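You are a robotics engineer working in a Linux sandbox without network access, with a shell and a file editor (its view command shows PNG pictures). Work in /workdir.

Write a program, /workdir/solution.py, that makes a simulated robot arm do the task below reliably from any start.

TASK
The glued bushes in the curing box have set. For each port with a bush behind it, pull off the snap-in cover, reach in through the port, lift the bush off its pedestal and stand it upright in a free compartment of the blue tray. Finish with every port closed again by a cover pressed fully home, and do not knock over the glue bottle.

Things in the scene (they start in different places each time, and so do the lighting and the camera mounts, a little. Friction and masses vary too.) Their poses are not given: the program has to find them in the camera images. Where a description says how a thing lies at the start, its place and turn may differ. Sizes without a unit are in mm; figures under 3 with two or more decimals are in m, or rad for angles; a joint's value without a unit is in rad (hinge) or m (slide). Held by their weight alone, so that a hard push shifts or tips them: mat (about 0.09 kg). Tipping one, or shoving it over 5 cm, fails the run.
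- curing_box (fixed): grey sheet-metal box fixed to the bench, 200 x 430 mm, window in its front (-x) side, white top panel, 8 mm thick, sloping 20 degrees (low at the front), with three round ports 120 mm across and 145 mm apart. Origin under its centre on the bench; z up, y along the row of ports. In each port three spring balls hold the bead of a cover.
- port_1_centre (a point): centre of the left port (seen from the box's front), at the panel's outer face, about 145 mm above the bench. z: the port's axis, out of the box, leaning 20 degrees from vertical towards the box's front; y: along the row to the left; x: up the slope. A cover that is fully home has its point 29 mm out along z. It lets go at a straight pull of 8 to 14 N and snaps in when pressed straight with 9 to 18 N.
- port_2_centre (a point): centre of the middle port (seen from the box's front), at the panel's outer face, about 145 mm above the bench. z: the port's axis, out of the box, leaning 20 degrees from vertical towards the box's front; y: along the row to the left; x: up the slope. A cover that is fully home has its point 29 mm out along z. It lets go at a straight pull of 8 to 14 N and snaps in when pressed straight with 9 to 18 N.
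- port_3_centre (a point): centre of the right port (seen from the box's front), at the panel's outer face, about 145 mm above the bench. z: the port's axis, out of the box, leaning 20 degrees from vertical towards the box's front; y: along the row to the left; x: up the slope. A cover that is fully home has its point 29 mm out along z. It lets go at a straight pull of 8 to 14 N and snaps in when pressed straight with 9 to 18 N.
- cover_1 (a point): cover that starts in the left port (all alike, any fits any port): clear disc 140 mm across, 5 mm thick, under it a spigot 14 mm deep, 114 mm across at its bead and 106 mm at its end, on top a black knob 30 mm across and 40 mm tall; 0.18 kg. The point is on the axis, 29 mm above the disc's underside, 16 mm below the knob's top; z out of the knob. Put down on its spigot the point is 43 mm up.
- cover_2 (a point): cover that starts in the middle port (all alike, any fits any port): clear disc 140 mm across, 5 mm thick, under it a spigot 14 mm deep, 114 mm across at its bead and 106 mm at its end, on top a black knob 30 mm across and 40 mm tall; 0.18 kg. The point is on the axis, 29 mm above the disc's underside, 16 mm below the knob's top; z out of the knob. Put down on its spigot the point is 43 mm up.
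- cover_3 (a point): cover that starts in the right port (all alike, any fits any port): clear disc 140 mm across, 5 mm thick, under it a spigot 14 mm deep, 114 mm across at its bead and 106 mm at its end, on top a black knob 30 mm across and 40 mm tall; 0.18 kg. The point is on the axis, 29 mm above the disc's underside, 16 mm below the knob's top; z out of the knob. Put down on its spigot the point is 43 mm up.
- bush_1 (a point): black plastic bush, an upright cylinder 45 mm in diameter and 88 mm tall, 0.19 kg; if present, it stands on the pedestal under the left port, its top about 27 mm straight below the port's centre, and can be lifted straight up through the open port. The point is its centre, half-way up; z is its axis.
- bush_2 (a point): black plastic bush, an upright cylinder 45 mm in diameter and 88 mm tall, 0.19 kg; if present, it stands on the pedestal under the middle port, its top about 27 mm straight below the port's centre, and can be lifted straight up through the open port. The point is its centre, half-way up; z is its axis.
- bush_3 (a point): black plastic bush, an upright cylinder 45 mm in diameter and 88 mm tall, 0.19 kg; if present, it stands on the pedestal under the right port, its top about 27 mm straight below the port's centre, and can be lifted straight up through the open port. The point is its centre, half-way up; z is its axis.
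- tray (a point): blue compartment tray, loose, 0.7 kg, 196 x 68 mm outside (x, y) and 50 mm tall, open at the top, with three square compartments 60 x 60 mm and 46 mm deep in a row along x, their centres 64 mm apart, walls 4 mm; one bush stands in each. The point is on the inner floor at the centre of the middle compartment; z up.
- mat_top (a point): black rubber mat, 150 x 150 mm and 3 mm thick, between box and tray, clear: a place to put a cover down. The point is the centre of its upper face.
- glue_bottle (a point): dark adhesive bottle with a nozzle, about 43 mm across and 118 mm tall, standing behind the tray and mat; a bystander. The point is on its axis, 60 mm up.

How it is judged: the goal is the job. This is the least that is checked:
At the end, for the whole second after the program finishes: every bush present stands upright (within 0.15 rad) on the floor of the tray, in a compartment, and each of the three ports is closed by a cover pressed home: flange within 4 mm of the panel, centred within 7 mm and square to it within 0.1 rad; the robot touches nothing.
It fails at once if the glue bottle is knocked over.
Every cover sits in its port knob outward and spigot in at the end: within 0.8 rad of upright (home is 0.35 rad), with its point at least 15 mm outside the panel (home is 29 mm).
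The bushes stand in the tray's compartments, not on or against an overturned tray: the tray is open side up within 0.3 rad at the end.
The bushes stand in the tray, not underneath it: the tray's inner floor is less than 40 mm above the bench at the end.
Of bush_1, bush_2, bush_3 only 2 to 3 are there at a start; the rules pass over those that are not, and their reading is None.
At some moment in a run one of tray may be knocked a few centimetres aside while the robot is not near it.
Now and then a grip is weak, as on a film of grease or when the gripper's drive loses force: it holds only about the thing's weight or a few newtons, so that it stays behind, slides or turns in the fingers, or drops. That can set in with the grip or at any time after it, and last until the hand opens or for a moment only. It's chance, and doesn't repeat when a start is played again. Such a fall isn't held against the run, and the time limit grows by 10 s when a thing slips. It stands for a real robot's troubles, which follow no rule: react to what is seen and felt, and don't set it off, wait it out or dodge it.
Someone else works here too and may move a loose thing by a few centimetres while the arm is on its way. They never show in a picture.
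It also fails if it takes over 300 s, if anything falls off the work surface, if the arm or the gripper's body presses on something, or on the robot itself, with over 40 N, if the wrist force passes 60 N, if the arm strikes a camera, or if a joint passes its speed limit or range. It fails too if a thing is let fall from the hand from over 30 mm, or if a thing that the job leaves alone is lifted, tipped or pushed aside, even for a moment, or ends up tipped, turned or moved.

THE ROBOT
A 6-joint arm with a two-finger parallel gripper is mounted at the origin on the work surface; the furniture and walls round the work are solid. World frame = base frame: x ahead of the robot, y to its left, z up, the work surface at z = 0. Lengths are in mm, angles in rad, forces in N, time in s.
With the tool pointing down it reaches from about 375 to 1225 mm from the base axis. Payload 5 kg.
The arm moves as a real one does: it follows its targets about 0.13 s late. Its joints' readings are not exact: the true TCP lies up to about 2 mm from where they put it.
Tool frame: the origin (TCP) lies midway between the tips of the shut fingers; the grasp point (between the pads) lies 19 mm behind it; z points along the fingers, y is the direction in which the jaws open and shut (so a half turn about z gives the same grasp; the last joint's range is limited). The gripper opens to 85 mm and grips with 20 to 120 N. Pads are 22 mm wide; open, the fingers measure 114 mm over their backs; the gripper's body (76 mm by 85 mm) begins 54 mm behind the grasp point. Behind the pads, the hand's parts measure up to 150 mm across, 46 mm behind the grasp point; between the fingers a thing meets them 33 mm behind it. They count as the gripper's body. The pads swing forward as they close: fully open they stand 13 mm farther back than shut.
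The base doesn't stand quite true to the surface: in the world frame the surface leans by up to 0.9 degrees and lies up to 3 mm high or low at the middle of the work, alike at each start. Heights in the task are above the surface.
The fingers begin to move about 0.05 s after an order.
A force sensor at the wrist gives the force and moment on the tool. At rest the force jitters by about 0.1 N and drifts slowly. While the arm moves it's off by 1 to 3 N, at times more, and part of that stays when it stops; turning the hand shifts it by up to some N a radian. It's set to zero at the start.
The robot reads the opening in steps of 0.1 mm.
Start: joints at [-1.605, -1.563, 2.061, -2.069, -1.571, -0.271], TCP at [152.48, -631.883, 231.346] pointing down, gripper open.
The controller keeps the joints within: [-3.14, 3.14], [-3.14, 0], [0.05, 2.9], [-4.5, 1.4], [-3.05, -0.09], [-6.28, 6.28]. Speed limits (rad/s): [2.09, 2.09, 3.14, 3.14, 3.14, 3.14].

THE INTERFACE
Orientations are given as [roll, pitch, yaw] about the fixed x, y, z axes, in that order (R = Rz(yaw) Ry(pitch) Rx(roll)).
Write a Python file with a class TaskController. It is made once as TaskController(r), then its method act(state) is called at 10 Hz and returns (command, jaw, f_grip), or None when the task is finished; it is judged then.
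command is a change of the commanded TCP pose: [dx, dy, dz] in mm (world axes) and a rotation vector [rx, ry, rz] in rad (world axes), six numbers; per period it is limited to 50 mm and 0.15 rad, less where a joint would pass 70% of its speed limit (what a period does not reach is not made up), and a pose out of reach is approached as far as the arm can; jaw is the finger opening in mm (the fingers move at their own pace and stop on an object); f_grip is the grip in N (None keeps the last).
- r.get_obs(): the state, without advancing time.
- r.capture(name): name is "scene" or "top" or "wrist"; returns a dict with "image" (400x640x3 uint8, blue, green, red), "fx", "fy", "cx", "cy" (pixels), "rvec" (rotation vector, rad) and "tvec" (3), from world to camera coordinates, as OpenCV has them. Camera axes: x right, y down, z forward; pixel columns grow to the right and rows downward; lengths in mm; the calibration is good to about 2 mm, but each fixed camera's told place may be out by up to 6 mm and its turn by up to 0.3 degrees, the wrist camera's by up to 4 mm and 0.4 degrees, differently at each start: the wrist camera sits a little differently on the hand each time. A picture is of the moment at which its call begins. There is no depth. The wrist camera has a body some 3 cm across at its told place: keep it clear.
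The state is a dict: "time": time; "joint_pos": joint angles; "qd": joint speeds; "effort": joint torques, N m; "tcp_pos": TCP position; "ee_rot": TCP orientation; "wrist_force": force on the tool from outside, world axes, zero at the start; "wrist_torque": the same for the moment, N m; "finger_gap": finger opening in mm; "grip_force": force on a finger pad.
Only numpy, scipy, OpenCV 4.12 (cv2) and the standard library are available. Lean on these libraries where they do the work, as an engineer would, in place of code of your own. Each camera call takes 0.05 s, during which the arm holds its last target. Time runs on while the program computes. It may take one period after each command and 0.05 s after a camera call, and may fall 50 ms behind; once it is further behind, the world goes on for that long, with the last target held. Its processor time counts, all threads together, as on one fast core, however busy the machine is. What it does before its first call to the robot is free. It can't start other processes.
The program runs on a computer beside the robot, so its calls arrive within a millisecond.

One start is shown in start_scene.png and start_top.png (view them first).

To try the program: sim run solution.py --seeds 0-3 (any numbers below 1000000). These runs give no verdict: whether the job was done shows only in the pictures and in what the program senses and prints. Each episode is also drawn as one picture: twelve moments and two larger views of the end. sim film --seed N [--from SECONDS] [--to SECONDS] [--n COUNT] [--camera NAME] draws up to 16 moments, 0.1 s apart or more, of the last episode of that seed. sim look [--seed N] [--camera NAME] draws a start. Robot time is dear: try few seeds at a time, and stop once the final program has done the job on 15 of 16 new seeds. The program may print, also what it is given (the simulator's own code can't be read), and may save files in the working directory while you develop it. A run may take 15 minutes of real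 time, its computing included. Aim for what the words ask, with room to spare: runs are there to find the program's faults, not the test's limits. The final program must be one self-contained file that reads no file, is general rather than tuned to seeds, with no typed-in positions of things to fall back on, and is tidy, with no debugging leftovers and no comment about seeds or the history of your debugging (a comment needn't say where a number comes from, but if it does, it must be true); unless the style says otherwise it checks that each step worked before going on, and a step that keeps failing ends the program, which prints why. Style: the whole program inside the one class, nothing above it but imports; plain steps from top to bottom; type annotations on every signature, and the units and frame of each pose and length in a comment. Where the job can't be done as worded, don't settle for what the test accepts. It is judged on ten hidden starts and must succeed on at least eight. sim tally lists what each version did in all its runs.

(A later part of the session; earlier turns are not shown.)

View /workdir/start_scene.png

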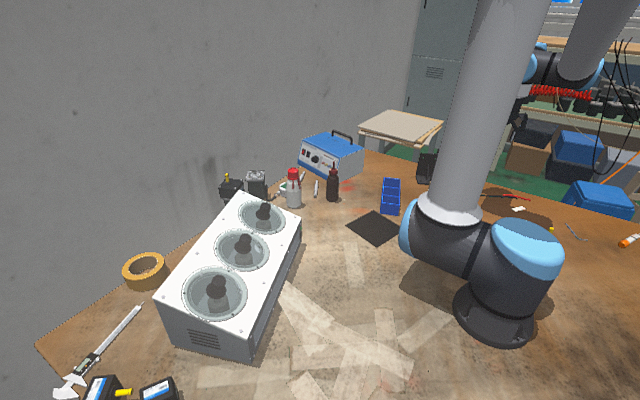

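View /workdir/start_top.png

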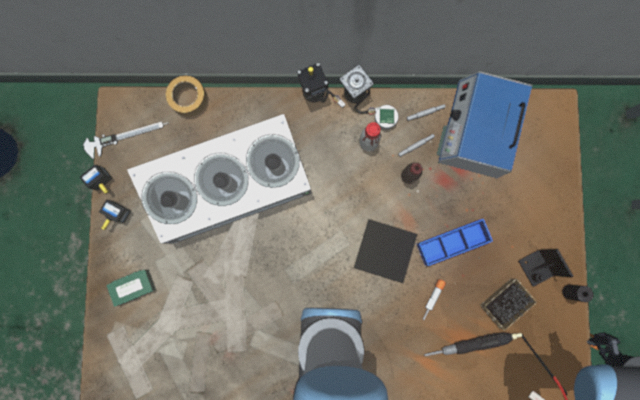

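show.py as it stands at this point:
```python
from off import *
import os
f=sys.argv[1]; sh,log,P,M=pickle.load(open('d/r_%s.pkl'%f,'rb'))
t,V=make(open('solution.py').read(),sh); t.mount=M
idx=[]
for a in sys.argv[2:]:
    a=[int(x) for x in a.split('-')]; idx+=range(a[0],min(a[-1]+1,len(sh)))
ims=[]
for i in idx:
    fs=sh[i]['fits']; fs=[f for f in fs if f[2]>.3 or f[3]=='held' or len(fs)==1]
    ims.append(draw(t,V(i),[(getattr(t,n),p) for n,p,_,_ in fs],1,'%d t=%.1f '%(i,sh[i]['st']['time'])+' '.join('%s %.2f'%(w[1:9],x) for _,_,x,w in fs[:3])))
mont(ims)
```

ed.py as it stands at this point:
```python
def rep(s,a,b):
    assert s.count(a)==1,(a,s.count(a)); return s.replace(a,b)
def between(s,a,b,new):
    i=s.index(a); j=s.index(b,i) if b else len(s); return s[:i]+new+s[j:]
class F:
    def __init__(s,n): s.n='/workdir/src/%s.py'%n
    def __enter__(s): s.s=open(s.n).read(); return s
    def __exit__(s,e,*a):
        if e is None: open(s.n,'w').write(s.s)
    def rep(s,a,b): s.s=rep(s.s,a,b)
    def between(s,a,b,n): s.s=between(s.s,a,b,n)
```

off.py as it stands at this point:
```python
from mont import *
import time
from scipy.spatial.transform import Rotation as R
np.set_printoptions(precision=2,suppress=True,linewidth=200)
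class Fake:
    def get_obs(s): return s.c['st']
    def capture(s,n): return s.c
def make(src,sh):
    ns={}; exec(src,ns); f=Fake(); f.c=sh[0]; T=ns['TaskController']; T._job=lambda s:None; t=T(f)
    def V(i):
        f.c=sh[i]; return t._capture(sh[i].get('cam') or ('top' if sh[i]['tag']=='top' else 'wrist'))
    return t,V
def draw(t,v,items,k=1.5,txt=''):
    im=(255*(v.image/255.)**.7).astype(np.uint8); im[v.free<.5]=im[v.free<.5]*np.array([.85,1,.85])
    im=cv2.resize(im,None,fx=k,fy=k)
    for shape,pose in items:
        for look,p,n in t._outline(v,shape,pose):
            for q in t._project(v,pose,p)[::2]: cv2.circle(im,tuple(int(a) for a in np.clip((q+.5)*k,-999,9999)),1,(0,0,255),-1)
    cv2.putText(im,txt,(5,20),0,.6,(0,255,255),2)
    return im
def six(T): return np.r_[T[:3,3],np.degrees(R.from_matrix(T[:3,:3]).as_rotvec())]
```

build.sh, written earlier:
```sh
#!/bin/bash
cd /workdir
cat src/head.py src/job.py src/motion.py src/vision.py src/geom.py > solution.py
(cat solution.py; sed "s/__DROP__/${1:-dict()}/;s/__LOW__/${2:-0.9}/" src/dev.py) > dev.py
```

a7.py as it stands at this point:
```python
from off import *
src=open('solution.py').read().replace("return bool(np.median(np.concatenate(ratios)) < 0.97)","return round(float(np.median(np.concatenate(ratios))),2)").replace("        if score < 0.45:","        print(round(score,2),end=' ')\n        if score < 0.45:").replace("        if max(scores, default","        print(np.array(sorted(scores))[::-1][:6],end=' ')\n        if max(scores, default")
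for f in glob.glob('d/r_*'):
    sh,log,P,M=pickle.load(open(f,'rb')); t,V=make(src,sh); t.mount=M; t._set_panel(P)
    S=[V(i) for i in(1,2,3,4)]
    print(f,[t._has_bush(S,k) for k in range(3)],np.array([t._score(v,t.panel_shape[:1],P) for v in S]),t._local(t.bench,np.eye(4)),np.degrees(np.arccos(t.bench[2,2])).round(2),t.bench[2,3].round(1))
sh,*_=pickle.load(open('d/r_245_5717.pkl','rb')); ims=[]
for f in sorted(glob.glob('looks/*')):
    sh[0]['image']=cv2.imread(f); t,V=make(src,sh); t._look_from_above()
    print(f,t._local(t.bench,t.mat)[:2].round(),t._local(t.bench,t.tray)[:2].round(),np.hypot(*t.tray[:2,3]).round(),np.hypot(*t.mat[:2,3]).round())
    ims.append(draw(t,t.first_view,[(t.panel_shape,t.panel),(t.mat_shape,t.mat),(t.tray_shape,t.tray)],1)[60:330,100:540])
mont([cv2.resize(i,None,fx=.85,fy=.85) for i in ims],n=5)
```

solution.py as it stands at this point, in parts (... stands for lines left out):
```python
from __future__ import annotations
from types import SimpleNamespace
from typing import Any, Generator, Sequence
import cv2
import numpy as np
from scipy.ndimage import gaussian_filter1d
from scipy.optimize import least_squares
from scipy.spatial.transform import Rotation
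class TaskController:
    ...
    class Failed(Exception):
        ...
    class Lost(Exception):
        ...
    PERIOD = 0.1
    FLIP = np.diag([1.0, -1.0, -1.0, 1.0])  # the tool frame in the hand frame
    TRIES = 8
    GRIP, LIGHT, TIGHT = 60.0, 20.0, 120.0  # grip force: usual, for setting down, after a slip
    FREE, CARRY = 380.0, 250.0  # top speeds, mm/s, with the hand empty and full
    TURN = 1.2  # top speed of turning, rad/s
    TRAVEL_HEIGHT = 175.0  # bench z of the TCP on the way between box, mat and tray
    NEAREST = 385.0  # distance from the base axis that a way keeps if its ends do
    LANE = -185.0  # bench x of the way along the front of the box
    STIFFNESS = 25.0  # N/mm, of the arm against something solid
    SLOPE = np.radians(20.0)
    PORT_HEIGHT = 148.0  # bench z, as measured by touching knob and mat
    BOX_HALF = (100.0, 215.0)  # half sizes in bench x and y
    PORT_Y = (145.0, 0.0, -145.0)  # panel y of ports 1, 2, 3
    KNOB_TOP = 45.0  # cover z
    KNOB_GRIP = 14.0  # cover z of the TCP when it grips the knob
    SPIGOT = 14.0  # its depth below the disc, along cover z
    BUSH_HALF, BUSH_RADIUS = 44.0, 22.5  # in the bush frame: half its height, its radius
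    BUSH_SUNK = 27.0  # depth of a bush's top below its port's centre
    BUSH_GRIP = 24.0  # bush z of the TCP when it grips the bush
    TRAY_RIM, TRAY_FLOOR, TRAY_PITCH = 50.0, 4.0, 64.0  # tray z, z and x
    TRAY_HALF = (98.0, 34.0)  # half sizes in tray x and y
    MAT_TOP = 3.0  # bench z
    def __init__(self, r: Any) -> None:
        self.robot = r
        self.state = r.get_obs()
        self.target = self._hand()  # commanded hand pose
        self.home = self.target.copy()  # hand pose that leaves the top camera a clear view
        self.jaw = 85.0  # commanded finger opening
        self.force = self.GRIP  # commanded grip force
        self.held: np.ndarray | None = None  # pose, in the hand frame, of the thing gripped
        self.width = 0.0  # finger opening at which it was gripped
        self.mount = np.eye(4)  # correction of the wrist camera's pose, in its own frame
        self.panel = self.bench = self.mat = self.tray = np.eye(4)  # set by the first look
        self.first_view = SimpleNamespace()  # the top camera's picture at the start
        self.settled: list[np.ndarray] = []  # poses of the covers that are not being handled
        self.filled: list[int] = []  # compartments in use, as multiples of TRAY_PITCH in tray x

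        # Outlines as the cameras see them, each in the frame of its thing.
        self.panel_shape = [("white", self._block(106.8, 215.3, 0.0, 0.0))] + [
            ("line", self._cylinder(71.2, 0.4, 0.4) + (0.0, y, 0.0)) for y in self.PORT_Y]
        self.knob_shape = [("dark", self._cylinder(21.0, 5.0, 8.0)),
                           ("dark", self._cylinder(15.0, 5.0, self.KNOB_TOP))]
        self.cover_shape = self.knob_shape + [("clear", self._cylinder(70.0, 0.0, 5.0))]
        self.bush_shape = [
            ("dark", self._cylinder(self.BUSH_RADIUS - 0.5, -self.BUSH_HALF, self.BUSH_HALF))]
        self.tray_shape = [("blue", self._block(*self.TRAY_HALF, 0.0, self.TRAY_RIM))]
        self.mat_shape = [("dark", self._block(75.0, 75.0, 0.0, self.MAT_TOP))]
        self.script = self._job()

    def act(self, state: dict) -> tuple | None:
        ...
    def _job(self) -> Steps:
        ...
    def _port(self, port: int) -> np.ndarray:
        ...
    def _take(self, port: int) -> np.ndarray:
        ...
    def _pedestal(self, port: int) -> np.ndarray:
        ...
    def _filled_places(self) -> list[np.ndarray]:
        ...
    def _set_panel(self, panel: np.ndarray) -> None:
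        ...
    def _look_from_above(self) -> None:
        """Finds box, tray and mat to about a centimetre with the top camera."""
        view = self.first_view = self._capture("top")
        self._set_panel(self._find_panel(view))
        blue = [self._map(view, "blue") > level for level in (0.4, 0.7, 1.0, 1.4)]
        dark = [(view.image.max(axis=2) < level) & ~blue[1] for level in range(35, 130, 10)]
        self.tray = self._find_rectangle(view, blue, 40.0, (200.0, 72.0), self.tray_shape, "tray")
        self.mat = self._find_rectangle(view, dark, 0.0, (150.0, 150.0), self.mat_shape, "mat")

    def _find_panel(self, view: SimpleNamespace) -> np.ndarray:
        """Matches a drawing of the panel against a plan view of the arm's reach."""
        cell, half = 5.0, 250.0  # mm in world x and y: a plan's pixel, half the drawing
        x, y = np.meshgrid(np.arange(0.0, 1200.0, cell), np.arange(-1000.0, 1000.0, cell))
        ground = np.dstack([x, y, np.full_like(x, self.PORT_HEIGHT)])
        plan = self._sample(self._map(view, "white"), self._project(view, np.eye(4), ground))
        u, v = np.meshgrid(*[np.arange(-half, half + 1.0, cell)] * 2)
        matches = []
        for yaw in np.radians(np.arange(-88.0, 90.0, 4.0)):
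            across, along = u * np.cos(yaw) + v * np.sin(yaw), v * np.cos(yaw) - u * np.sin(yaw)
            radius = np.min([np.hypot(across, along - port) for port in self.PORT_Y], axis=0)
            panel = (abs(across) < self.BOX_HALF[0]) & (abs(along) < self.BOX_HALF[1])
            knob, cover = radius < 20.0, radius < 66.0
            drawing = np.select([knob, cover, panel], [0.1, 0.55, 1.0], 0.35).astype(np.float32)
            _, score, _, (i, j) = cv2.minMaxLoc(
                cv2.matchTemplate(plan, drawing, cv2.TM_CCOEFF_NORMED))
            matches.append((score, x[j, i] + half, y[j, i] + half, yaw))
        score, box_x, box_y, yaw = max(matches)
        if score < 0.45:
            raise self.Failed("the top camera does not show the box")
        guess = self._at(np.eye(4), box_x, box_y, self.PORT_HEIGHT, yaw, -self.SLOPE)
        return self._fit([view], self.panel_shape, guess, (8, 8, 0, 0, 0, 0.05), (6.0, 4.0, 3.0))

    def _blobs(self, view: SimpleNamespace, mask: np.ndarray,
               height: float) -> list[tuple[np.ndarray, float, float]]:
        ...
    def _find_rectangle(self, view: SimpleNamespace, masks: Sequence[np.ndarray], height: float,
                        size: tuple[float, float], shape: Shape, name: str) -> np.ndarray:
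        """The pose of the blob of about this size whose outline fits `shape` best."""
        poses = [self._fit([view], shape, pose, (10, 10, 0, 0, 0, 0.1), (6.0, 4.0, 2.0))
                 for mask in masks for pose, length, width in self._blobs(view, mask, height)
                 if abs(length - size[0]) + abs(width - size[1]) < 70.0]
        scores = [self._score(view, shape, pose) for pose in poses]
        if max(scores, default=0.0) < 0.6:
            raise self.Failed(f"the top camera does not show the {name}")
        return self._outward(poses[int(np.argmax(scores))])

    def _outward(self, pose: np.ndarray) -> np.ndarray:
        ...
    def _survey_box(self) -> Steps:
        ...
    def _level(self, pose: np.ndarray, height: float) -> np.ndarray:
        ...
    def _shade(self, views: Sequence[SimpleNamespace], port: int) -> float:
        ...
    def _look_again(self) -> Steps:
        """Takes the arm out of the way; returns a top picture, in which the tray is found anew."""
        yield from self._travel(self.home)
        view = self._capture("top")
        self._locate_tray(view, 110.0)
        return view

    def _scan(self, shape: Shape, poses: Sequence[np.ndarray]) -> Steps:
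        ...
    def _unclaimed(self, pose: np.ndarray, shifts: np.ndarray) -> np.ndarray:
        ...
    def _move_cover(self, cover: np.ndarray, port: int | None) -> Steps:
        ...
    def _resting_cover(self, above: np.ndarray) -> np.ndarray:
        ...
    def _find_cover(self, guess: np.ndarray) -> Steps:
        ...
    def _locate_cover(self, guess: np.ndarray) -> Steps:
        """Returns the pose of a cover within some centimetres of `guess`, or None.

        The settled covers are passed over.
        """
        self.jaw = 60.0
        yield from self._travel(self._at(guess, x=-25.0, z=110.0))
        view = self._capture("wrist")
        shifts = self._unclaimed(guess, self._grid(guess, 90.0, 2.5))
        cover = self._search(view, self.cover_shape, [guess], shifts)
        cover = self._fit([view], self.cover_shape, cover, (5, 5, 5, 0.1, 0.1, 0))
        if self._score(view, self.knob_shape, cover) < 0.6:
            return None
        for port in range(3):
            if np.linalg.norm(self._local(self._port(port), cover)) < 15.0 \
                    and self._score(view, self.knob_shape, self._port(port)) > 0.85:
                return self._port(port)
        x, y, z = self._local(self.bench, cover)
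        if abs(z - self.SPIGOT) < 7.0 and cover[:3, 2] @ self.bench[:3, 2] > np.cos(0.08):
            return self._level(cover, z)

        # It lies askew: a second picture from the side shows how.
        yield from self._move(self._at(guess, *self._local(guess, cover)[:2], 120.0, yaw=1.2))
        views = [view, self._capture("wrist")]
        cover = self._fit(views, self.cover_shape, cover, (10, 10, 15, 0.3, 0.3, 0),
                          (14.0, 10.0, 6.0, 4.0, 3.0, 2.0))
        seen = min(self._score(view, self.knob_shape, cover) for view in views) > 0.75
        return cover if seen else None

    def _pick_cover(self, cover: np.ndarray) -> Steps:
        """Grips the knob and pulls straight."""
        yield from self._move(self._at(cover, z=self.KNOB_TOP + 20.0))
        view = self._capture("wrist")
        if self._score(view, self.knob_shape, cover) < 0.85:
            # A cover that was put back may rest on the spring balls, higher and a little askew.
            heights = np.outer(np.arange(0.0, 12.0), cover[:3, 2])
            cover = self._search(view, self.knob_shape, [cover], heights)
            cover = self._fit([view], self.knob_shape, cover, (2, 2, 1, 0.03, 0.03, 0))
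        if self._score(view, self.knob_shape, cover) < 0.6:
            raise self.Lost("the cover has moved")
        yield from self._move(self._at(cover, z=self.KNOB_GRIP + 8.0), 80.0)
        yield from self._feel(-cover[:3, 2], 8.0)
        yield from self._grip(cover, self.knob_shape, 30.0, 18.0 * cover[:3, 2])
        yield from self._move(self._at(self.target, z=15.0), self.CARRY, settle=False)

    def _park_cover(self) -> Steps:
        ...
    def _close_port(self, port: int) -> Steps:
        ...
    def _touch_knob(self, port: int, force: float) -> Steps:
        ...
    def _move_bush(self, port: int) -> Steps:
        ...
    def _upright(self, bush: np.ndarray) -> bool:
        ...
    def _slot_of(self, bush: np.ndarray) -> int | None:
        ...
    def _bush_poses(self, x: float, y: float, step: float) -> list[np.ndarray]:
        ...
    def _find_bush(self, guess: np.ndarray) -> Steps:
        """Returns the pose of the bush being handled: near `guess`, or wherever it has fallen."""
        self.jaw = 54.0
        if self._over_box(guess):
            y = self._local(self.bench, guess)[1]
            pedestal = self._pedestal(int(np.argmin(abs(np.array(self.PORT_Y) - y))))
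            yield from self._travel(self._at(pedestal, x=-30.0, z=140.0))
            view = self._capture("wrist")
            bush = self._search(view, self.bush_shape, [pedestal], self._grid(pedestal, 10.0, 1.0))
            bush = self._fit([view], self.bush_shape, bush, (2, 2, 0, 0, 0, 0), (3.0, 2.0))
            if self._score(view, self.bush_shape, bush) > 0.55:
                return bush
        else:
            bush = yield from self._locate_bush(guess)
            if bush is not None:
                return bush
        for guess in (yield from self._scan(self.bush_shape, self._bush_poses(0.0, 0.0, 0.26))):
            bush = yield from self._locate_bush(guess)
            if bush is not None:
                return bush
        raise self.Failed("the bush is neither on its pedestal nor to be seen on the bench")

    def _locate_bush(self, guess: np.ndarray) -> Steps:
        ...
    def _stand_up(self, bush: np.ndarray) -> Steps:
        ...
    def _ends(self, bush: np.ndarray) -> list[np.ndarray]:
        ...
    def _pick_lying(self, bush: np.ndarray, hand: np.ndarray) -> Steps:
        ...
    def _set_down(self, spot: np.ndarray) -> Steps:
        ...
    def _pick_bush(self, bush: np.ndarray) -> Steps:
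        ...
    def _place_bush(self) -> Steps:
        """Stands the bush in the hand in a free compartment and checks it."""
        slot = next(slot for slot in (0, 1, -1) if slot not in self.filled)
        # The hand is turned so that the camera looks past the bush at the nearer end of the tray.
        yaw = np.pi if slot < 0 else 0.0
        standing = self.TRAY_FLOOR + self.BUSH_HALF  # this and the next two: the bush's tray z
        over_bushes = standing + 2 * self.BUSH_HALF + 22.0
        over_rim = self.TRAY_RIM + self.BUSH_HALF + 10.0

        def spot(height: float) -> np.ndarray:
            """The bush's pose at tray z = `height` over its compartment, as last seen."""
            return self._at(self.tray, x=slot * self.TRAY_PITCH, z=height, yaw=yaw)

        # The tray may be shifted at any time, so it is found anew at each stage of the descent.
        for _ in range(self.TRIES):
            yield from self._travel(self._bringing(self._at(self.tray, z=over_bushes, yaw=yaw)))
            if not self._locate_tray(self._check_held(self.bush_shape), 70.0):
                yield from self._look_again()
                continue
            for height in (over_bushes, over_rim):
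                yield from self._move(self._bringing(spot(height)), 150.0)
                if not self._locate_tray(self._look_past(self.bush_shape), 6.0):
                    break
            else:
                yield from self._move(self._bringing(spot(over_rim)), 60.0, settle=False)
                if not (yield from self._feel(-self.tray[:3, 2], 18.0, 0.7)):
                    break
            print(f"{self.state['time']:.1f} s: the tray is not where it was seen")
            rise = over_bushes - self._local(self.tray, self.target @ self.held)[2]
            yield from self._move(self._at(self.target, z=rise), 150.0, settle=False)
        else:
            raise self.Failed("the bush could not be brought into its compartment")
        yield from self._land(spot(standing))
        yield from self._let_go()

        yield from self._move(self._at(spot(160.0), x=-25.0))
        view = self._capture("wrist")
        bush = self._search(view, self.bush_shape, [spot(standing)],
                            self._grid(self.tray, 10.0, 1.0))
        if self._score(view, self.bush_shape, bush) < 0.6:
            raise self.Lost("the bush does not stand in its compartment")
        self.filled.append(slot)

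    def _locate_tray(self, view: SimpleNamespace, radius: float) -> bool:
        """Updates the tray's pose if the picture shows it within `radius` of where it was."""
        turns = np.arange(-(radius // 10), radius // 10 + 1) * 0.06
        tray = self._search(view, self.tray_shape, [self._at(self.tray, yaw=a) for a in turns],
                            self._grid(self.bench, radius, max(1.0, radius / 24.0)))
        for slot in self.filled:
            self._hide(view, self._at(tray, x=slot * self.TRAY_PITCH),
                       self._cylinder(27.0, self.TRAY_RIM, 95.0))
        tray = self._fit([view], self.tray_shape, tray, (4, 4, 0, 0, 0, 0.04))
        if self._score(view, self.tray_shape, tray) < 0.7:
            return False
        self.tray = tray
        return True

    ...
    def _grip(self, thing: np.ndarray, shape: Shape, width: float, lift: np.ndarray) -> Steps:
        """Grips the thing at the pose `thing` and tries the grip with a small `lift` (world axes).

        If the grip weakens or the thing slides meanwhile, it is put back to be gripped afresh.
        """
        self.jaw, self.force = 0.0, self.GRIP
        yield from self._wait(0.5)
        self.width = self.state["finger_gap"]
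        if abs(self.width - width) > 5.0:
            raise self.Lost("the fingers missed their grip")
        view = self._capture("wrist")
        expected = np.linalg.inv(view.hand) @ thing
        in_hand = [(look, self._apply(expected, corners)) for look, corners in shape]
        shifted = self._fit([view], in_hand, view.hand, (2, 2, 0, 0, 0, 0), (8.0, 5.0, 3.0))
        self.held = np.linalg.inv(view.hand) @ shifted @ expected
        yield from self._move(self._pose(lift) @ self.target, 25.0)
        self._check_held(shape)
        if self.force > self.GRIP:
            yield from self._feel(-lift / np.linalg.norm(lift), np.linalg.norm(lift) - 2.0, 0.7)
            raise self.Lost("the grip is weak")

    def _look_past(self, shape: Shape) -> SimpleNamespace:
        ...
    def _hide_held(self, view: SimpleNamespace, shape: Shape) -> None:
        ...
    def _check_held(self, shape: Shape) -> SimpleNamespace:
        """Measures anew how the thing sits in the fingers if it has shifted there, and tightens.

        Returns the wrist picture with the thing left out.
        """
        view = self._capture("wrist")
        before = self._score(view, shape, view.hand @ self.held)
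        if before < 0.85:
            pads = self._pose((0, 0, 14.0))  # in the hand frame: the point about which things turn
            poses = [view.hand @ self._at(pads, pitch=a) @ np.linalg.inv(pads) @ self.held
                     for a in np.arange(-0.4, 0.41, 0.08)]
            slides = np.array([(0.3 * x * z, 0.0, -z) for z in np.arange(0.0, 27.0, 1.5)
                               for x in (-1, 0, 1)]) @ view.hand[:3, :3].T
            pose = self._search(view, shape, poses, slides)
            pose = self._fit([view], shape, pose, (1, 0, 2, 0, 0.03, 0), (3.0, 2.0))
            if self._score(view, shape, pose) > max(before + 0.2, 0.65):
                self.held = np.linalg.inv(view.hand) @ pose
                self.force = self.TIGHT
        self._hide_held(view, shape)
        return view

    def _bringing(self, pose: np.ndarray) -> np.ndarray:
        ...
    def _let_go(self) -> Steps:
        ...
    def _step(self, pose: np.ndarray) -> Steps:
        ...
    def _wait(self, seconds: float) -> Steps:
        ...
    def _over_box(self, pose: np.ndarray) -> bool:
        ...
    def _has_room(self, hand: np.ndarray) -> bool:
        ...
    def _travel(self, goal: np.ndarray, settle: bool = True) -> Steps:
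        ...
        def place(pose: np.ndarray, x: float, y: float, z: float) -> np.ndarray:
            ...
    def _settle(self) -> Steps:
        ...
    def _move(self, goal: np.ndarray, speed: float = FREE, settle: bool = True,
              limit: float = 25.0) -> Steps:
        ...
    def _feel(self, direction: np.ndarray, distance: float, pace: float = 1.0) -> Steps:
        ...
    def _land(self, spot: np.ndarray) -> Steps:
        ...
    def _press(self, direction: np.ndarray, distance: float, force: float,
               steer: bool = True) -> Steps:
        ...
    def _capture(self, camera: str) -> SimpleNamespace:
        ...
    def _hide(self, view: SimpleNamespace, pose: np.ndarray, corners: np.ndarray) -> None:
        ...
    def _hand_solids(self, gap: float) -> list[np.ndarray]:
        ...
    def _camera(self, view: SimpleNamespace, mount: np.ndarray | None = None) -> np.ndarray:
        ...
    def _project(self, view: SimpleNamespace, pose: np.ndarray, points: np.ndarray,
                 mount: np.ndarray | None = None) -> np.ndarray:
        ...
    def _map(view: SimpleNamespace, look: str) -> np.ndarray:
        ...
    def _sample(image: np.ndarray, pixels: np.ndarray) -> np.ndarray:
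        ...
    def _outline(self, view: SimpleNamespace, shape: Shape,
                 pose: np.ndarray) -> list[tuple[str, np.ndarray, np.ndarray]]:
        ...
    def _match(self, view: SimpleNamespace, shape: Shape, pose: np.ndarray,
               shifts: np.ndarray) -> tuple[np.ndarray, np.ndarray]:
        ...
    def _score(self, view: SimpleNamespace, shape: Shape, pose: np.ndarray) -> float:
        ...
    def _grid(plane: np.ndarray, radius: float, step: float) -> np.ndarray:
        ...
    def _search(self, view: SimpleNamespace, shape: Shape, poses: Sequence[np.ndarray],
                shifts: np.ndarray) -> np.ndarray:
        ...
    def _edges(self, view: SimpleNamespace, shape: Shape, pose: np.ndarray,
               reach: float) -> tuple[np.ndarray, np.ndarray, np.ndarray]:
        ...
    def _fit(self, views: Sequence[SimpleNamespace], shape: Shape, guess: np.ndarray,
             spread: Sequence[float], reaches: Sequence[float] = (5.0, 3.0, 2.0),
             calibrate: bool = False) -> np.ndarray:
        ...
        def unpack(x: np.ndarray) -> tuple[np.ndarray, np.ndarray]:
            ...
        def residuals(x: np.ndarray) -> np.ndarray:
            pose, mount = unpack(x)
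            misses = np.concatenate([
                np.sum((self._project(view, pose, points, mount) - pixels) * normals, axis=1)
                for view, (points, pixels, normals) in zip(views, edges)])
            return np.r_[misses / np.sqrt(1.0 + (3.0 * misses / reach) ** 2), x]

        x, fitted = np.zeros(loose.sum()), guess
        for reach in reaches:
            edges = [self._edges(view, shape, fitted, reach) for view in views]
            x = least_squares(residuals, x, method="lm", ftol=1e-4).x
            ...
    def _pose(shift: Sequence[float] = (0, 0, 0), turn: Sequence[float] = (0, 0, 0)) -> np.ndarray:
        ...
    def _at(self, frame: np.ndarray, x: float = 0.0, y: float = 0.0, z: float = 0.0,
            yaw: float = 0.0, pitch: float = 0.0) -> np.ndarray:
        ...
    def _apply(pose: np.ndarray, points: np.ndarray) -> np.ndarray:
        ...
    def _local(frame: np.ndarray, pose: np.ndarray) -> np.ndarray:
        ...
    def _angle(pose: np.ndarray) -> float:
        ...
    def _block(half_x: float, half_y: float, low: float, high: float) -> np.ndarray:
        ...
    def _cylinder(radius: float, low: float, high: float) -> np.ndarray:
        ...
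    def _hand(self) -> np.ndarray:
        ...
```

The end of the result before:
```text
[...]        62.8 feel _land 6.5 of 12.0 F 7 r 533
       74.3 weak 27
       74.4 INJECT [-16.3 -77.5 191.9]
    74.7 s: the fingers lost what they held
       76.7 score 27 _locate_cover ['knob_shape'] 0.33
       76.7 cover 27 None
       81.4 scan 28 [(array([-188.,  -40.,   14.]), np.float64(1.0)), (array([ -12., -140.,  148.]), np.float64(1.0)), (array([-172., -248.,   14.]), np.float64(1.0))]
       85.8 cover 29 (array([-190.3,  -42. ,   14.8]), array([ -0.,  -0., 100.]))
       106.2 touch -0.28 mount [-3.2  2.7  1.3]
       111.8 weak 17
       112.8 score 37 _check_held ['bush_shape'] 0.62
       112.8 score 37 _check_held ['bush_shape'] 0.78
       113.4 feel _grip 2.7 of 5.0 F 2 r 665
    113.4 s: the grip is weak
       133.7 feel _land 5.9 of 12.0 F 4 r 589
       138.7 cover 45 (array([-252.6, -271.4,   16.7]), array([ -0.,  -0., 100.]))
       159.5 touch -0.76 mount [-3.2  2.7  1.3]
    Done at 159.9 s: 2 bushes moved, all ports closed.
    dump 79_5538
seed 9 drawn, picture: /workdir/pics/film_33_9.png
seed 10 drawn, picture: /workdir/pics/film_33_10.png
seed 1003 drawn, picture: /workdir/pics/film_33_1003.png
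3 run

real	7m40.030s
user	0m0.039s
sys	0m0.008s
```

```bash
cd /workdir; ./build.sh; md5sum solution.py; sim run solution.py --seeds 2000-2007
```

```text
24ed2262cedb825c07588ee24dc4a074  solution.py
seed 2000: ran (100.59 s, 4.54 s of it while the program computed)
  peaks (forces smoothed over 0.04 s; joint_speed as a share of its limit): {'wrist_N': 21.13, 'joint_speed': 0.43}; upsets: ['tray knocked at 24.6 s']
  printed:
    Bushes behind ports [2, 3]
    Stopped at 99.0 s: the bush could not be brought into its compartment
seed 2001: ran (177.77 s, 1.62 s of it while the program computed)
  peaks (forces smoothed over 0.04 s; joint_speed as a share of its limit): {'wrist_N': 27.71, 'joint_speed': 0.51}
  printed:
    Bushes behind ports [1, 2, 3]
    Done at 176.5 s: 3 bushes moved, all ports closed.
seed 2002: ran (132.02 s, 1.52 s of it while the program computed)
  peaks (forces smoothed over 0.04 s; joint_speed as a share of its limit): {'wrist_N': 28.52, 'joint_speed': 0.43}
  printed:
    Bushes behind ports [1, 3]
    Done at 130.7 s: 2 bushes moved, all ports closed.
seed 2003: ran (131.67 s, 1.37 s of it while the program computed)
  peaks (forces smoothed over 0.04 s; joint_speed as a share of its limit): {'wrist_N': 26.07, 'joint_speed': 0.4}
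  printed:
    Bushes behind ports [1, 3]
    Done at 130.4 s: 2 bushes moved, all ports closed.
seed 2004: ran (174.5 s, 1.85 s of it while the program computed)
  peaks (forces smoothed over 0.04 s; joint_speed as a share of its limit): {'wrist_N': 29.47, 'joint_speed': 0.49}; upsets: ['tray was moved 35 mm at 26.0 s', 'tray knocked at 60.6 s']
  printed:
    Bushes behind ports [1, 2, 3]
    Done at 173.2 s: 3 bushes moved, all ports closed.
seed 2005: ran (158.02 s, 1.32 s of it while the program computed)
  peaks (forces smoothed over 0.04 s; joint_speed as a share of its limit): {'wrist_N': 27.29, 'joint_speed': 0.47}; upsets: ['tray was moved 27 mm at 27.7 s', 'tray knocked at 46.0 s']
  printed:
    Bushes behind ports [1, 3]
    121.7 s: the grip is weak
    133.2 s: the grip is weak
    Done at 156.7 s: 2 bushes moved, all ports closed.
seed 2006: ran (160.5 s, 1.7 s of it while the program computed)
  peaks (forces smoothed over 0.04 s; joint_speed as a share of its limit): {'wrist_N': 26.3, 'joint_speed': 0.39}; upsets: ['tray knocked at 24.1 s', 'tray was moved 24 mm at 27.4 s']
  printed:
    Bushes behind ports [1, 3]
    115.8 s: the grip is weak
    126.2 s: the grip is weak
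    136.6 s: the grip is weak
    Done at 159.2 s: 2 bushes moved, all ports closed.
seed 2007: ran (134.02 s, 1.62 s of it while the program computed)
  peaks (forces smoothed over 0.04 s; joint_speed as a share of its limit): {'wrist_N': 27.68, 'joint_speed': 0.43}; upsets: ['tray was moved 34 mm at 25.8 s', 'tray knocked at 41.8 s']
  printed:
    Bushes behind ports [2, 3]
    66.5 s: the grip is weak
    Done at 132.7 s: 2 bushes moved, all ports closed.
seed 2000 drawn, picture: /workdir/pics/film_41_2000.png
seed 2001 drawn, picture: /workdir/pics/film_41_2001.png
seed 2002 drawn, picture: /workdir/pics/film_41_2002.png
seed 2003 drawn, picture: /workdir/pics/film_41_2003.png
seed 2004 drawn, picture: /workdir/pics/film_41_2004.png
seed 2005 drawn, picture: /workdir/pics/film_41_2005.png
seed 2006 drawn, picture: /workdir/pics/film_41_2006.png
seed 2007 drawn, picture: /workdir/pics/film_41_2007.png
8 run
```

```bash
cd /workdir; ./build.sh "[{}]" 0.85; sim run dev.py --seeds 2000,2006
```

View /workdir/pics/film_41_2000.png

```text
seed 2000: ran (99.4 s, 3.2 s of it while the program computed)
  peaks (forces smoothed over 0.04 s; joint_speed as a share of its limit): {'wrist_N': 21.76, 'joint_speed': 0.43}; upsets: ['tray knocked at 24.6 s']
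  printed:
    plan {}
    shade 1.14 shade 0.78 shade 0.80 Bushes behind ports [2, 3]
       15.8 touch 2.21 mount [-1.9  2.  -4.4]
       25.7 score 9 _locate_tray ['tray_shape'] 0.38
       30.9 feel _land 5.7 of 12.0 F 17 r 466
       32.9 cover 11 (array([-268.8, -283.7,   16.6]), array([ -0.,   0., 100.]))
       41.4 score 14 _check_held ['bush_shape'] 0.82
       41.4 score 14 _check_held ['bush_shape'] 0.82
       47.0 score 15 _locate_tray ['tray_shape'] 0.48
       50.5 score 16 _locate_tray ['tray_shape'] 0.61
       53.9 score 17 _locate_tray ['tray_shape'] 0.48
       57.2 score 18 _locate_tray ['tray_shape'] 0.61
       60.6 score 19 _locate_tray ['tray_shape'] 0.48
       64.0 score 20 _locate_tray ['tray_shape'] 0.61
       67.4 score 21 _locate_tray ['tray_shape'] 0.48
       70.7 score 22 _locate_tray ['tray_shape'] 0.61
       74.1 score 23 _locate_tray ['tray_shape'] 0.48
       77.4 score 24 _locate_tray ['tray_shape'] 0.61
       80.9 score 25 _locate_tray ['tray_shape'] 0.48
       84.3 score 26 _locate_tray ['tray_shape'] 0.61
       87.9 score 27 _locate_tray ['tray_shape'] 0.48
       91.2 score 28 _locate_tray ['tray_shape'] 0.61
       94.6 score 29 _locate_tray ['tray_shape'] 0.47
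       97.9 score 30 _locate_tray ['tray_shape'] 0.61
    Stopped at 97.9 s: the bush could not be brought into its compartment
    dump 137_5646
seed 2006: ran (165.8 s, 1.15 s of it while the program computed)
  peaks (forces smoothed over 0.04 s; joint_speed as a share of its limit): {'wrist_N': 26.92, 'joint_speed': 0.39}; upsets: ['tray knocked at 24.1 s', 'tray was moved 24 mm at 27.2 s']
  printed:
    plan {}
    shade 0.73 shade 1.26 shade 0.74 Bushes behind ports [1, 3]
       16.0 touch 2.26 mount [-3.4  2.5 -3.2]
       31.0 feel _land 5.8 of 12.0 F 13 r 515
       33.0 score 11 _locate_cover ['knob_shape'] 0.63
       33.0 cover 11 (array([-207.6, -268.7,   19.6]), array([  0.,  -0., 100.]))
       40.9 weak 15
       41.9 score 14 _check_held ['bush_shape'] 0.53
       41.9 score 14 _check_held ['bush_shape'] 0.83
       41.9 SHIFT 14 [ -0.7  -0.7 -24.1] [ -1.5  -0.7 -29.4] 3.7
    42.7 s: the grip is weak
       50.2 score 17 _check_held ['bush_shape'] 0.81
       64.7 feel _land 6.9 of 12.0 F 6 r 632
       89.9 touch -0.2 mount [-3.2  2.2 -0.9]
       95.9 weak 6
       96.9 score 30 _check_held ['bush_shape'] 0.78
       96.9 SHIFT 30 [  0.6  -0.3 -24.1] [ -2.1  -0.3 -35.4] -2.1
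    97.7 s: the grip is weak
       118.0 feel _land 5.9 of 12.0 F 8 r 684
       120.0 score 37 _place_bush ['bush_shape'] 0.74
       123.2 score 38 _locate_cover ['knob_shape'] 0.66
       123.2 cover 38 (array([-207.4, -268.5,   20.2]), array([  0.,  -0., 100.]))
       128.7 score 41 _check_held ['knob_shape'] 0.7
       128.7 SHIFT 41 [ -0.1  -0.5 -14.2] [ -1.9  -0.5 -18.8] 0.2
    131.7 s: the grip is weak
       133.7 score 42 _locate_cover ['knob_shape'] 0.64
       133.7 cover 42 (array([-207.9, -269.2,   19.4]), array([  0.,  -0., 100.]))
       139.1 score 45 _check_held ['knob_shape'] 0.79
       139.1 SHIFT 45 [ -0.1  -0.5 -14.2] [ -1.6  -0.5 -18.1] -0.3
    142.1 s: the grip is weak
       144.1 score 46 _locate_cover ['knob_shape'] 0.64
       144.1 cover 46 (array([-208. , -269.7,   19.2]), array([  0.,  -0., 100.]))
       149.6 score 49 _check_held ['knob_shape'] 0.81
       164.1 touch -1.18 mount [-3.2  2.2 -0.9]
    Done at 164.5 s: 2 bushes moved, all ports closed.
    dump 217_5821
seed 2000 drawn, picture: /workdir/pics/film_43_2000.png
seed 2006 drawn, picture: /workdir/pics/film_43_2006.png
2 run
```

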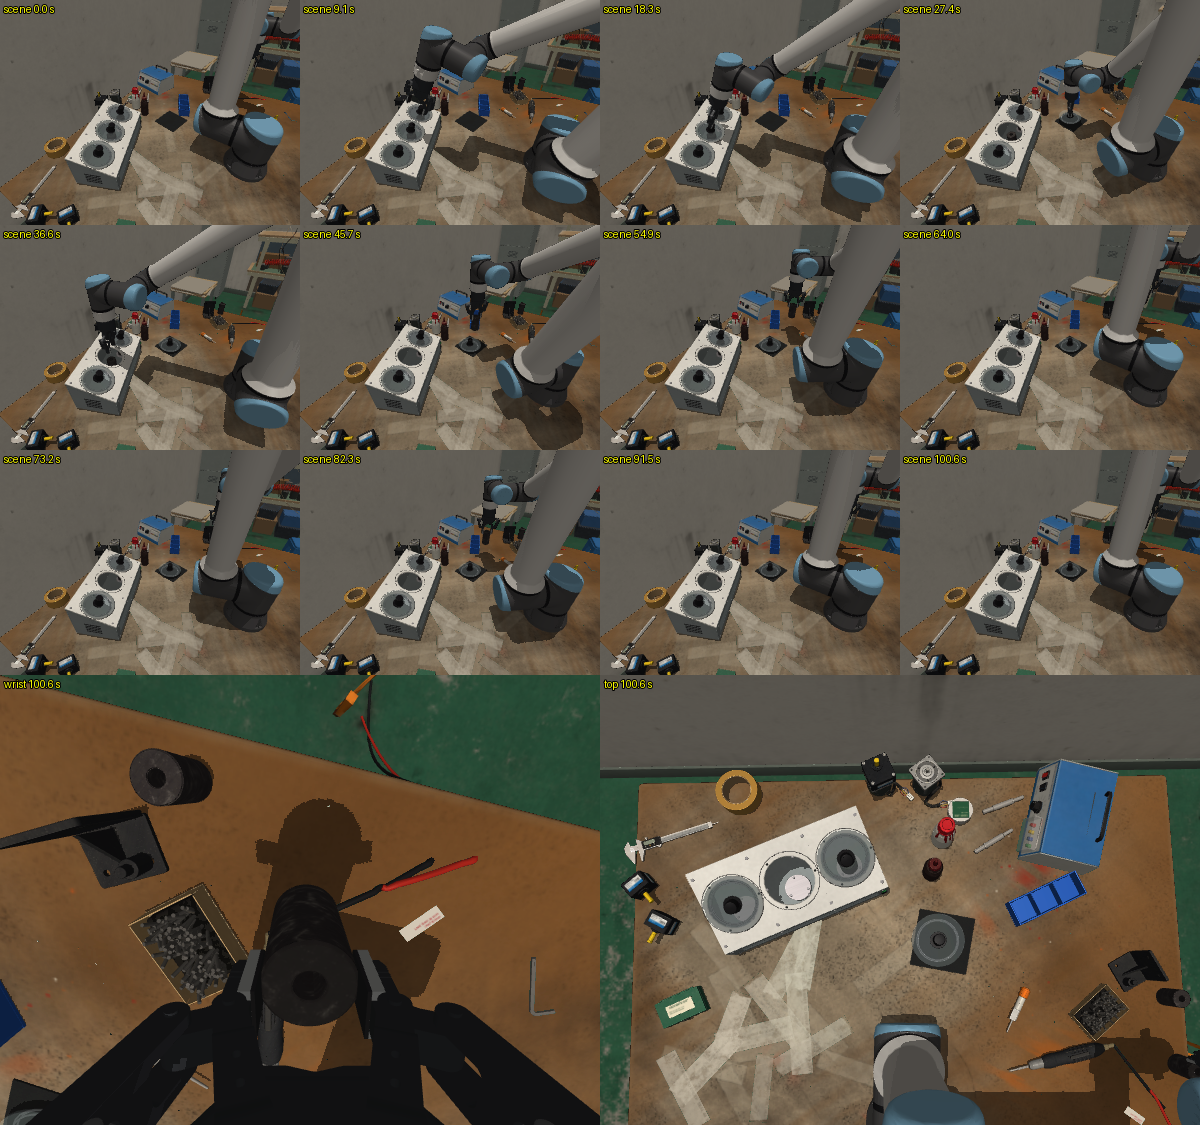

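```bash
cd /workdir; python3 show.py 137_5646 0 15 16; cp pics/a.png pics/b1.png; python3 show.py 217_5821 38-43; python3 -c "
import cv2,numpy as np
cv2.imwrite('pics/a.png',np.vstack([cv2.imread('pics/%s.png'%n) for n in ('b1','a')]))"
```

View /workdir/pics/a.png

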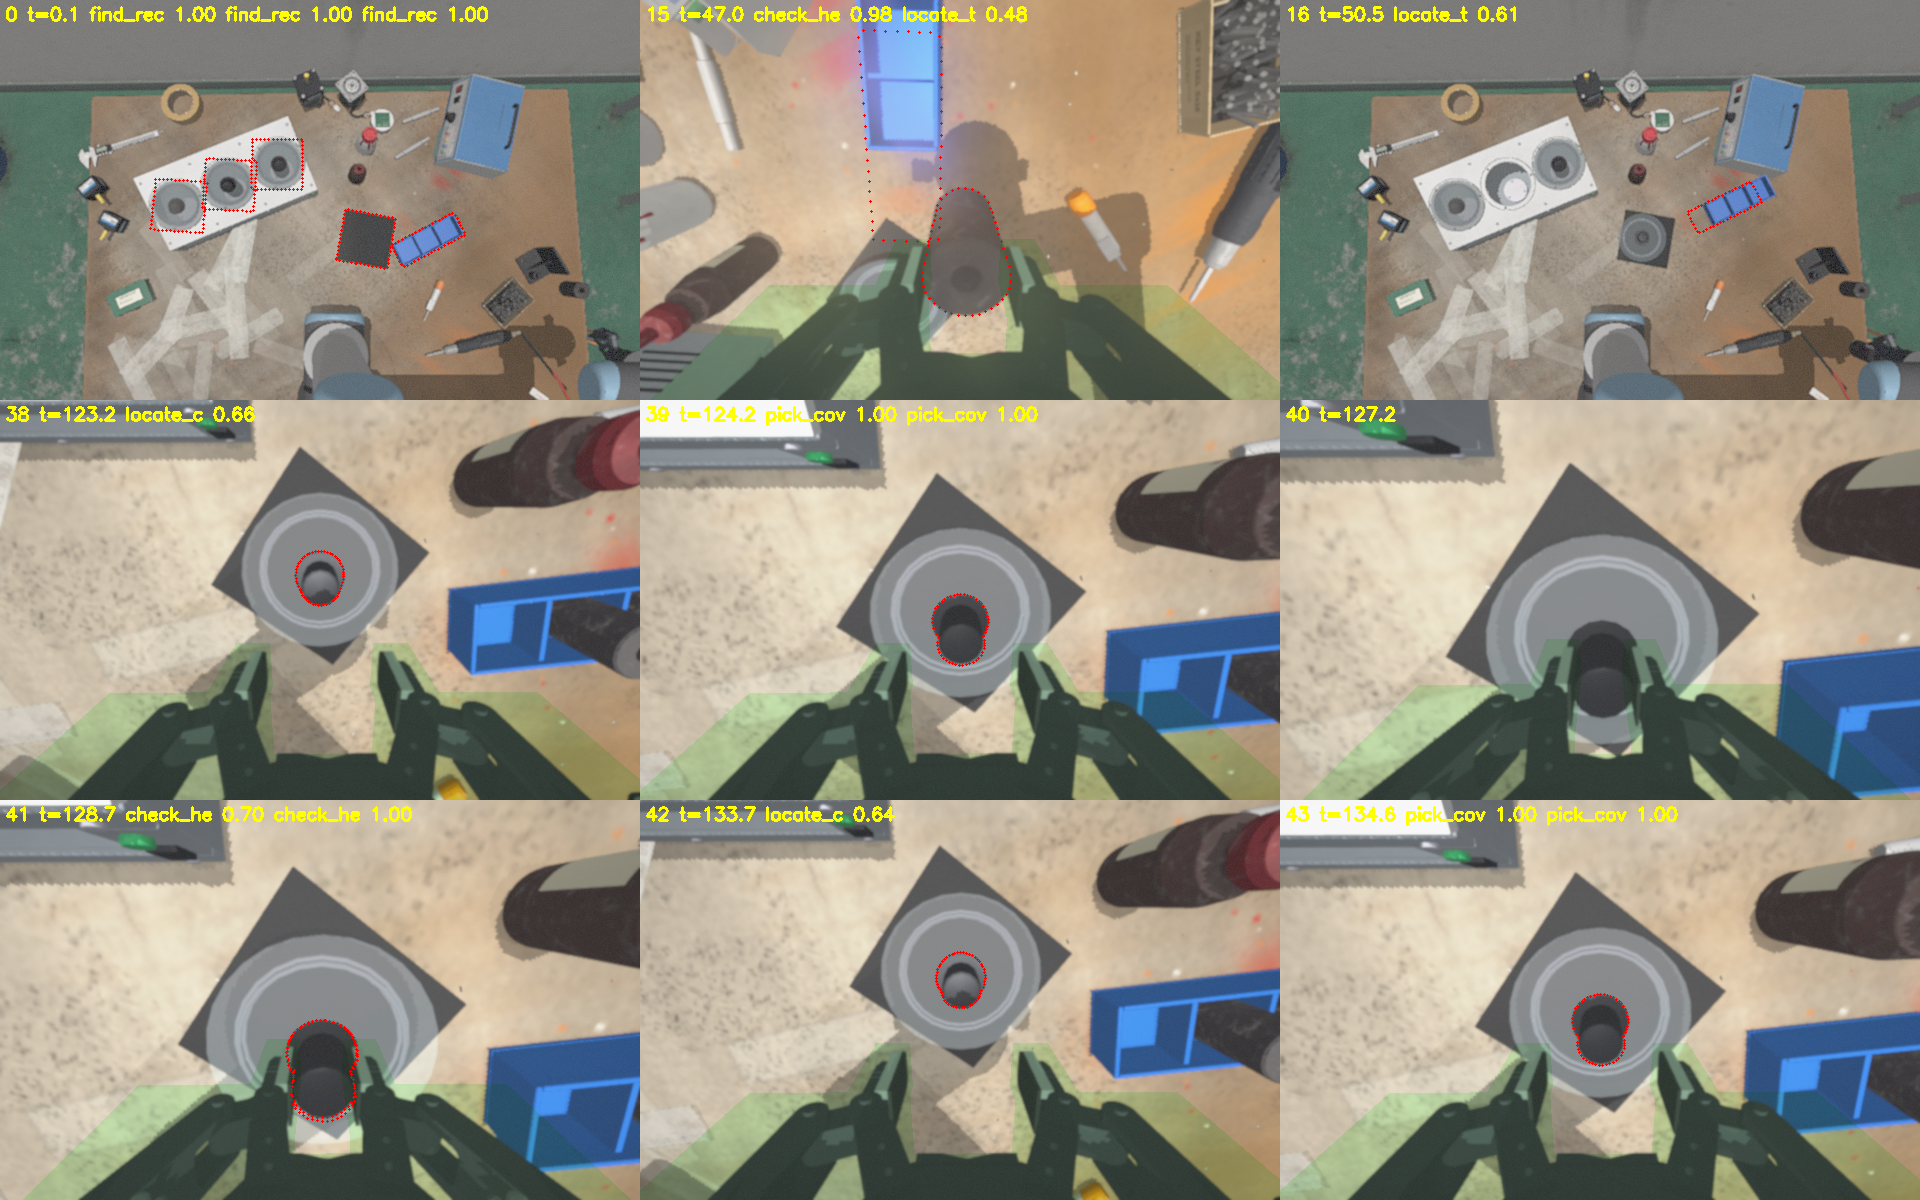

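```bash
cd /workdir; python3 - <<'E'
from ed import *
with F('head') as f:
    f.rep("        self.mount =","        self.clarity = 0.0  # how well its outline showed then, 0 to 1\n        self.mount =")
with F('job') as f:
    f.between("        blue = [self._map","    def _find_panel",'''        self.tray = self._outward(self._find_tray(view))
        not_blue = self._map(view, "blue") < 0.7
        dark = [(view.image.max(axis=2) < level) & not_blue for level in range(35, 130, 10)]
        self.mat = self._find_rectangle(view, dark, 0.0, (150.0, 150.0), self.mat_shape, "mat")

    def _find_tray(self, view: SimpleNamespace) -> np.ndarray:
        """The tray's pose, to a half turn, wherever it is in a top picture."""
        blue = [np.uint8(self._map(view, "blue") > level) for level in (0.4, 0.7, 1.0, 1.4)]
        # Bushes in the tray may cut its blob apart.
        blue += [cv2.morphologyEx(mask, cv2.MORPH_CLOSE, np.ones((17, 17))) for mask in blue]
        return self._find_rectangle(view, blue, 40.0, (200.0, 72.0), self.tray_shape, "tray")

''')
    f.rep("        return self._outward(poses[int(np.argmax(scores))])","        return poses[int(np.argmax(scores))]")
    f.rep('''        self._locate_tray(view, 110.0)
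''','''        if not self._locate_tray(view, 70.0):
            tray = self._find_tray(view)
            self.tray = tray if tray[:3, 0] @ self.tray[:3, 0] > 0 else self._at(tray, yaw=np.pi)
''')
    f.rep('''        if self._score(view, self.tray_shape, tray) < 0.7:
            return False
''','''        # The long sides match at any shift along the tray, so an end must be seen as well.
        found, _ = self._match(view, self.tray_shape, tray, np.outer((0, -12, 12), tray[:3, 0]))
        if self._score(view, self.tray_shape, tray) < 0.7 or found[0] < found[1:].max() + 4.0:
            return False
''')
    f.rep("        slot = next(slot for slot in (0, 1, -1) if slot not in self.filled)\n",
'''        far = np.hypot(*self.tray[:2, 3]) > 600.0  # then the nearer end is filled before the other
        slot = next(s for s in ((0, -1, 1) if far else (0, 1, -1)) if s not in self.filled)
''')
    f.between("        self.jaw = 60.0\n","    def _pick_cover",'''        self.jaw = 60.0
        shifts = self._unclaimed(guess, self._grid(guess, 90.0, 2.5))
        views, sightings = [], []
        # A second picture, from the side, helps against glare and shows how a cover lies askew.
        for x, yaw in ((-25.0, 0.0), (0.0, 1.2)):
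            yield from self._travel(self._at(guess, x=x, z=110.0, yaw=yaw))
            view = self._capture("wrist")
            cover = self._search(view, self.cover_shape, [guess], shifts)
            cover = self._fit([view], self.cover_shape, cover, (5, 5, 5, 0.1, 0.1, 0))
            for port in map(self._port, range(3)):
                if np.linalg.norm(self._local(port, cover)) < 20.0 \\
                        and self._score(view, self.knob_shape, port) > 0.8:
                    return port
            score = self._score(view, self.cover_shape, cover)
            z = self._local(self.bench, cover)[2]
            flat = cover[:3, 2] @ self.bench[:3, 2] > np.cos(0.08) and abs(z - self.SPIGOT) < 8.0
            if flat and score > 0.75:
                return self._level(cover, np.clip(z, self.SPIGOT, self.SPIGOT + self.MAT_TOP))
            views.append(view)
            sightings.append((score, cover))
        cover = sightings[np.argmax([score for score, _ in sightings])][1]
        cover = self._fit(views, self.cover_shape, cover, (10, 10, 15, 0.3, 0.3, 0),
                          (14.0, 10.0, 6.0, 4.0, 3.0, 2.0))
        scores = [self._score(view, self.knob_shape, cover) for view in views]
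        return cover if min(scores) > 0.55 and max(scores) > 0.8 else None

''')
    f.between('''        if self._score(view, self.knob_shape, cover) < 0.85:''','''            raise self.Lost("the cover has moved")''','''        # A cover that was put back may rest on the spring balls, higher and a little askew.
        heights = np.outer(np.arange(0.0, 12.0), cover[:3, 2])
        raised = self._search(view, self.knob_shape, [cover], heights)
        raised = self._fit([view], self.knob_shape, raised, (2, 2, 1, 0.03, 0.03, 0))
        scores = [self._score(view, self.knob_shape, pose) for pose in (cover, raised)]
        if scores[1] > max(scores[0] + 0.12, 0.75):
            cover = raised
        elif scores[0] < 0.5:
''')
    f.rep("self._score(view, self.knob_shape, cover) < 0.7 \\","self._score(view, self.knob_shape, cover) < 0.5 \\")
    f.between("            yield from self._travel(self._at(pedestal, x=-30.0","        else:\n            bush = yield from self._locate_bush(guess)",'''            for x, z in ((-30.0, 140.0), (0.0, 110.0)):  # the second look helps against glare
                yield from self._travel(self._at(pedestal, x=x, z=z))
                view = self._capture("wrist")
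                bush = self._search(view, self.bush_shape, [pedestal],
                                    self._grid(pedestal, 10.0, 1.0))
                bush = self._fit([view], self.bush_shape, bush, (2, 2, 0, 0, 0, 0), (3.0, 2.0))
                if self._score(view, self.bush_shape, bush) > 0.58:
                    return bush
''')
    f.rep("(2, 2, 0, 0, 0, 0), (8.0, 5.0, 3.0))\n        self.held = np.linalg.inv(view.hand) @ shifted @ expected\n",
          "(2, 2, 0.5, 0, 0, 0), (8.0, 5.0, 3.0))\n        self.held = np.linalg.inv(view.hand) @ shifted @ expected\n        self.clarity = self._score(view, in_hand, shifted)\n")
    f.rep("if before < 0.85:","if before < self.clarity - 0.15:")
E
./build.sh; awk 'length>100{print FNR": "$0}' solution.py; cat > a8.py <<'E'
from off import *
src=open('solution.py').read()
rows=[]
for f in sorted(glob.glob('d/r_*')):
    sh,log,P,M=pickle.load(open(f,'rb')); t,V=make(src,sh); t.mount=M; t._set_panel(P); o=[]; g=[]; k=[]
    for i,c in enumerate(sh):
        for n,p,x,w in c['fits']:
            if w=='_locate_tray' and x>.55:
                v=V(i)
                if c['cam']=='wrist' and 38<c['st']['finger_gap']<46: t._hide(v,t._at(v.hand,z=-24),1.1*t.bush_shape[0][1])
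                fo,_=t._match(v,t.tray_shape,p,np.outer((0,-12,12),p[:3,0])); o.append('%.2f/%.0f'%(x,fo[0]-fo[1:].max()))
            if w=='_locate_cover' and x>.6 and t._local(t.bench,p)[2]<30: k.append('%.2f'%t._score(V(i),t.cover_shape,p))
        if c['cam']=='top' and i>0:
            v=V(i); T=t._find_tray(v); g.append(round(t._score(v,t.tray_shape,T),2))
    print(f[4:-4],' '.join(o),'| top',g,'| cover',' '.join(k))
E
python3 a8.py; sed -i 's/t._has_bush(S,k)/round(t._shade(S,k),2)/' a7.py; python3 a7.py | grep -c looks
```

```text
137_5646 0.61/-2 0.61/-2 0.61/-2 0.61/-2 0.61/-2 0.61/-2 0.61/-2 0.61/-2 | top [1.0, 1.0, 1.0, 1.0, 1.0, 1.0, 1.0, 1.0] | cover 0.94
177_5646 1.00/28 | top [1.0] | cover 
185_5367 1.00/14 1.00/14 1.00/13 1.00/13 0.98/16 1.00/17 1.00/14 0.80/16 1.00/15 0.80/16 1.00/14 0.80/17 0.98/14 | top [] | cover 1.00 1.00
202_5509 1.00/16 1.00/15 1.00/14 | top [] | cover 1.00
212_5612 1.00/28 1.00/15 1.00/15 1.00/15 1.00/15 0.98/23 1.00/16 | top [1.0] | cover 0.96 0.93 0.91 0.91
217_5821 1.00/21 1.00/14 1.00/14 1.00/13 1.00/13 1.00/19 1.00/15 | top [] | cover 0.70 0.71 0.70 0.70
222_5751 1.00/29 1.00/14 1.00/15 1.00/15 1.00/14 0.98/25 1.00/18 | top [1.0] | cover 0.91 0.91 0.91
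228_5716 0.95/23 1.00/14 1.00/13 1.00/14 1.00/15 1.00/22 1.00/17 | top [] | cover 1.00 1.00
245_5717 1.00/14 1.00/15 1.00/15 1.00/15 1.00/18 1.00/17 | top [] | cover 1.00 1.00
250_5637 0.88/21 1.00/17 1.00/14 1.00/15 1.00/28 1.00/14 0.99/19 1.00/17 | top [1.0] | cover 0.95 0.93 0.95
305_5551 1.00/28 | top [1.0] | cover 1.00 1.00
37_5475 1.00/28 | top [1.0] | cover 0.90 0.86
384_5711 0.95/28 1.00/14 1.00/13 1.00/13 1.00/15 1.00/18 1.00/16 | top [] | cover 0.98 0.98
70_5431 0.96/19 1.00/13 1.00/14 1.00/15 1.00/15 1.00/19 1.00/16 | top [] | cover 0.99 0.99
79_5538 0.96/24 1.00/15 1.00/14 1.00/14 1.00/28 1.00/14 1.00/21 1.00/17 | top [1.0] | cover 1.00 0.99 1.00
8_5635 0.91/21 1.00/15 1.00/15 1.00/14 1.00/28 1.00/15 1.00/19 1.00/17 | top [1.0] | cover 1.00 0.94 0.93 0.99
91_5495 1.00/28 | top [1.0] | cover 
93_5652 1.00/18 1.00/14 1.00/15 1.00/15 1.00/14 1.00/18 1.00/18 | top [] | cover 1.00 1.00
40
```

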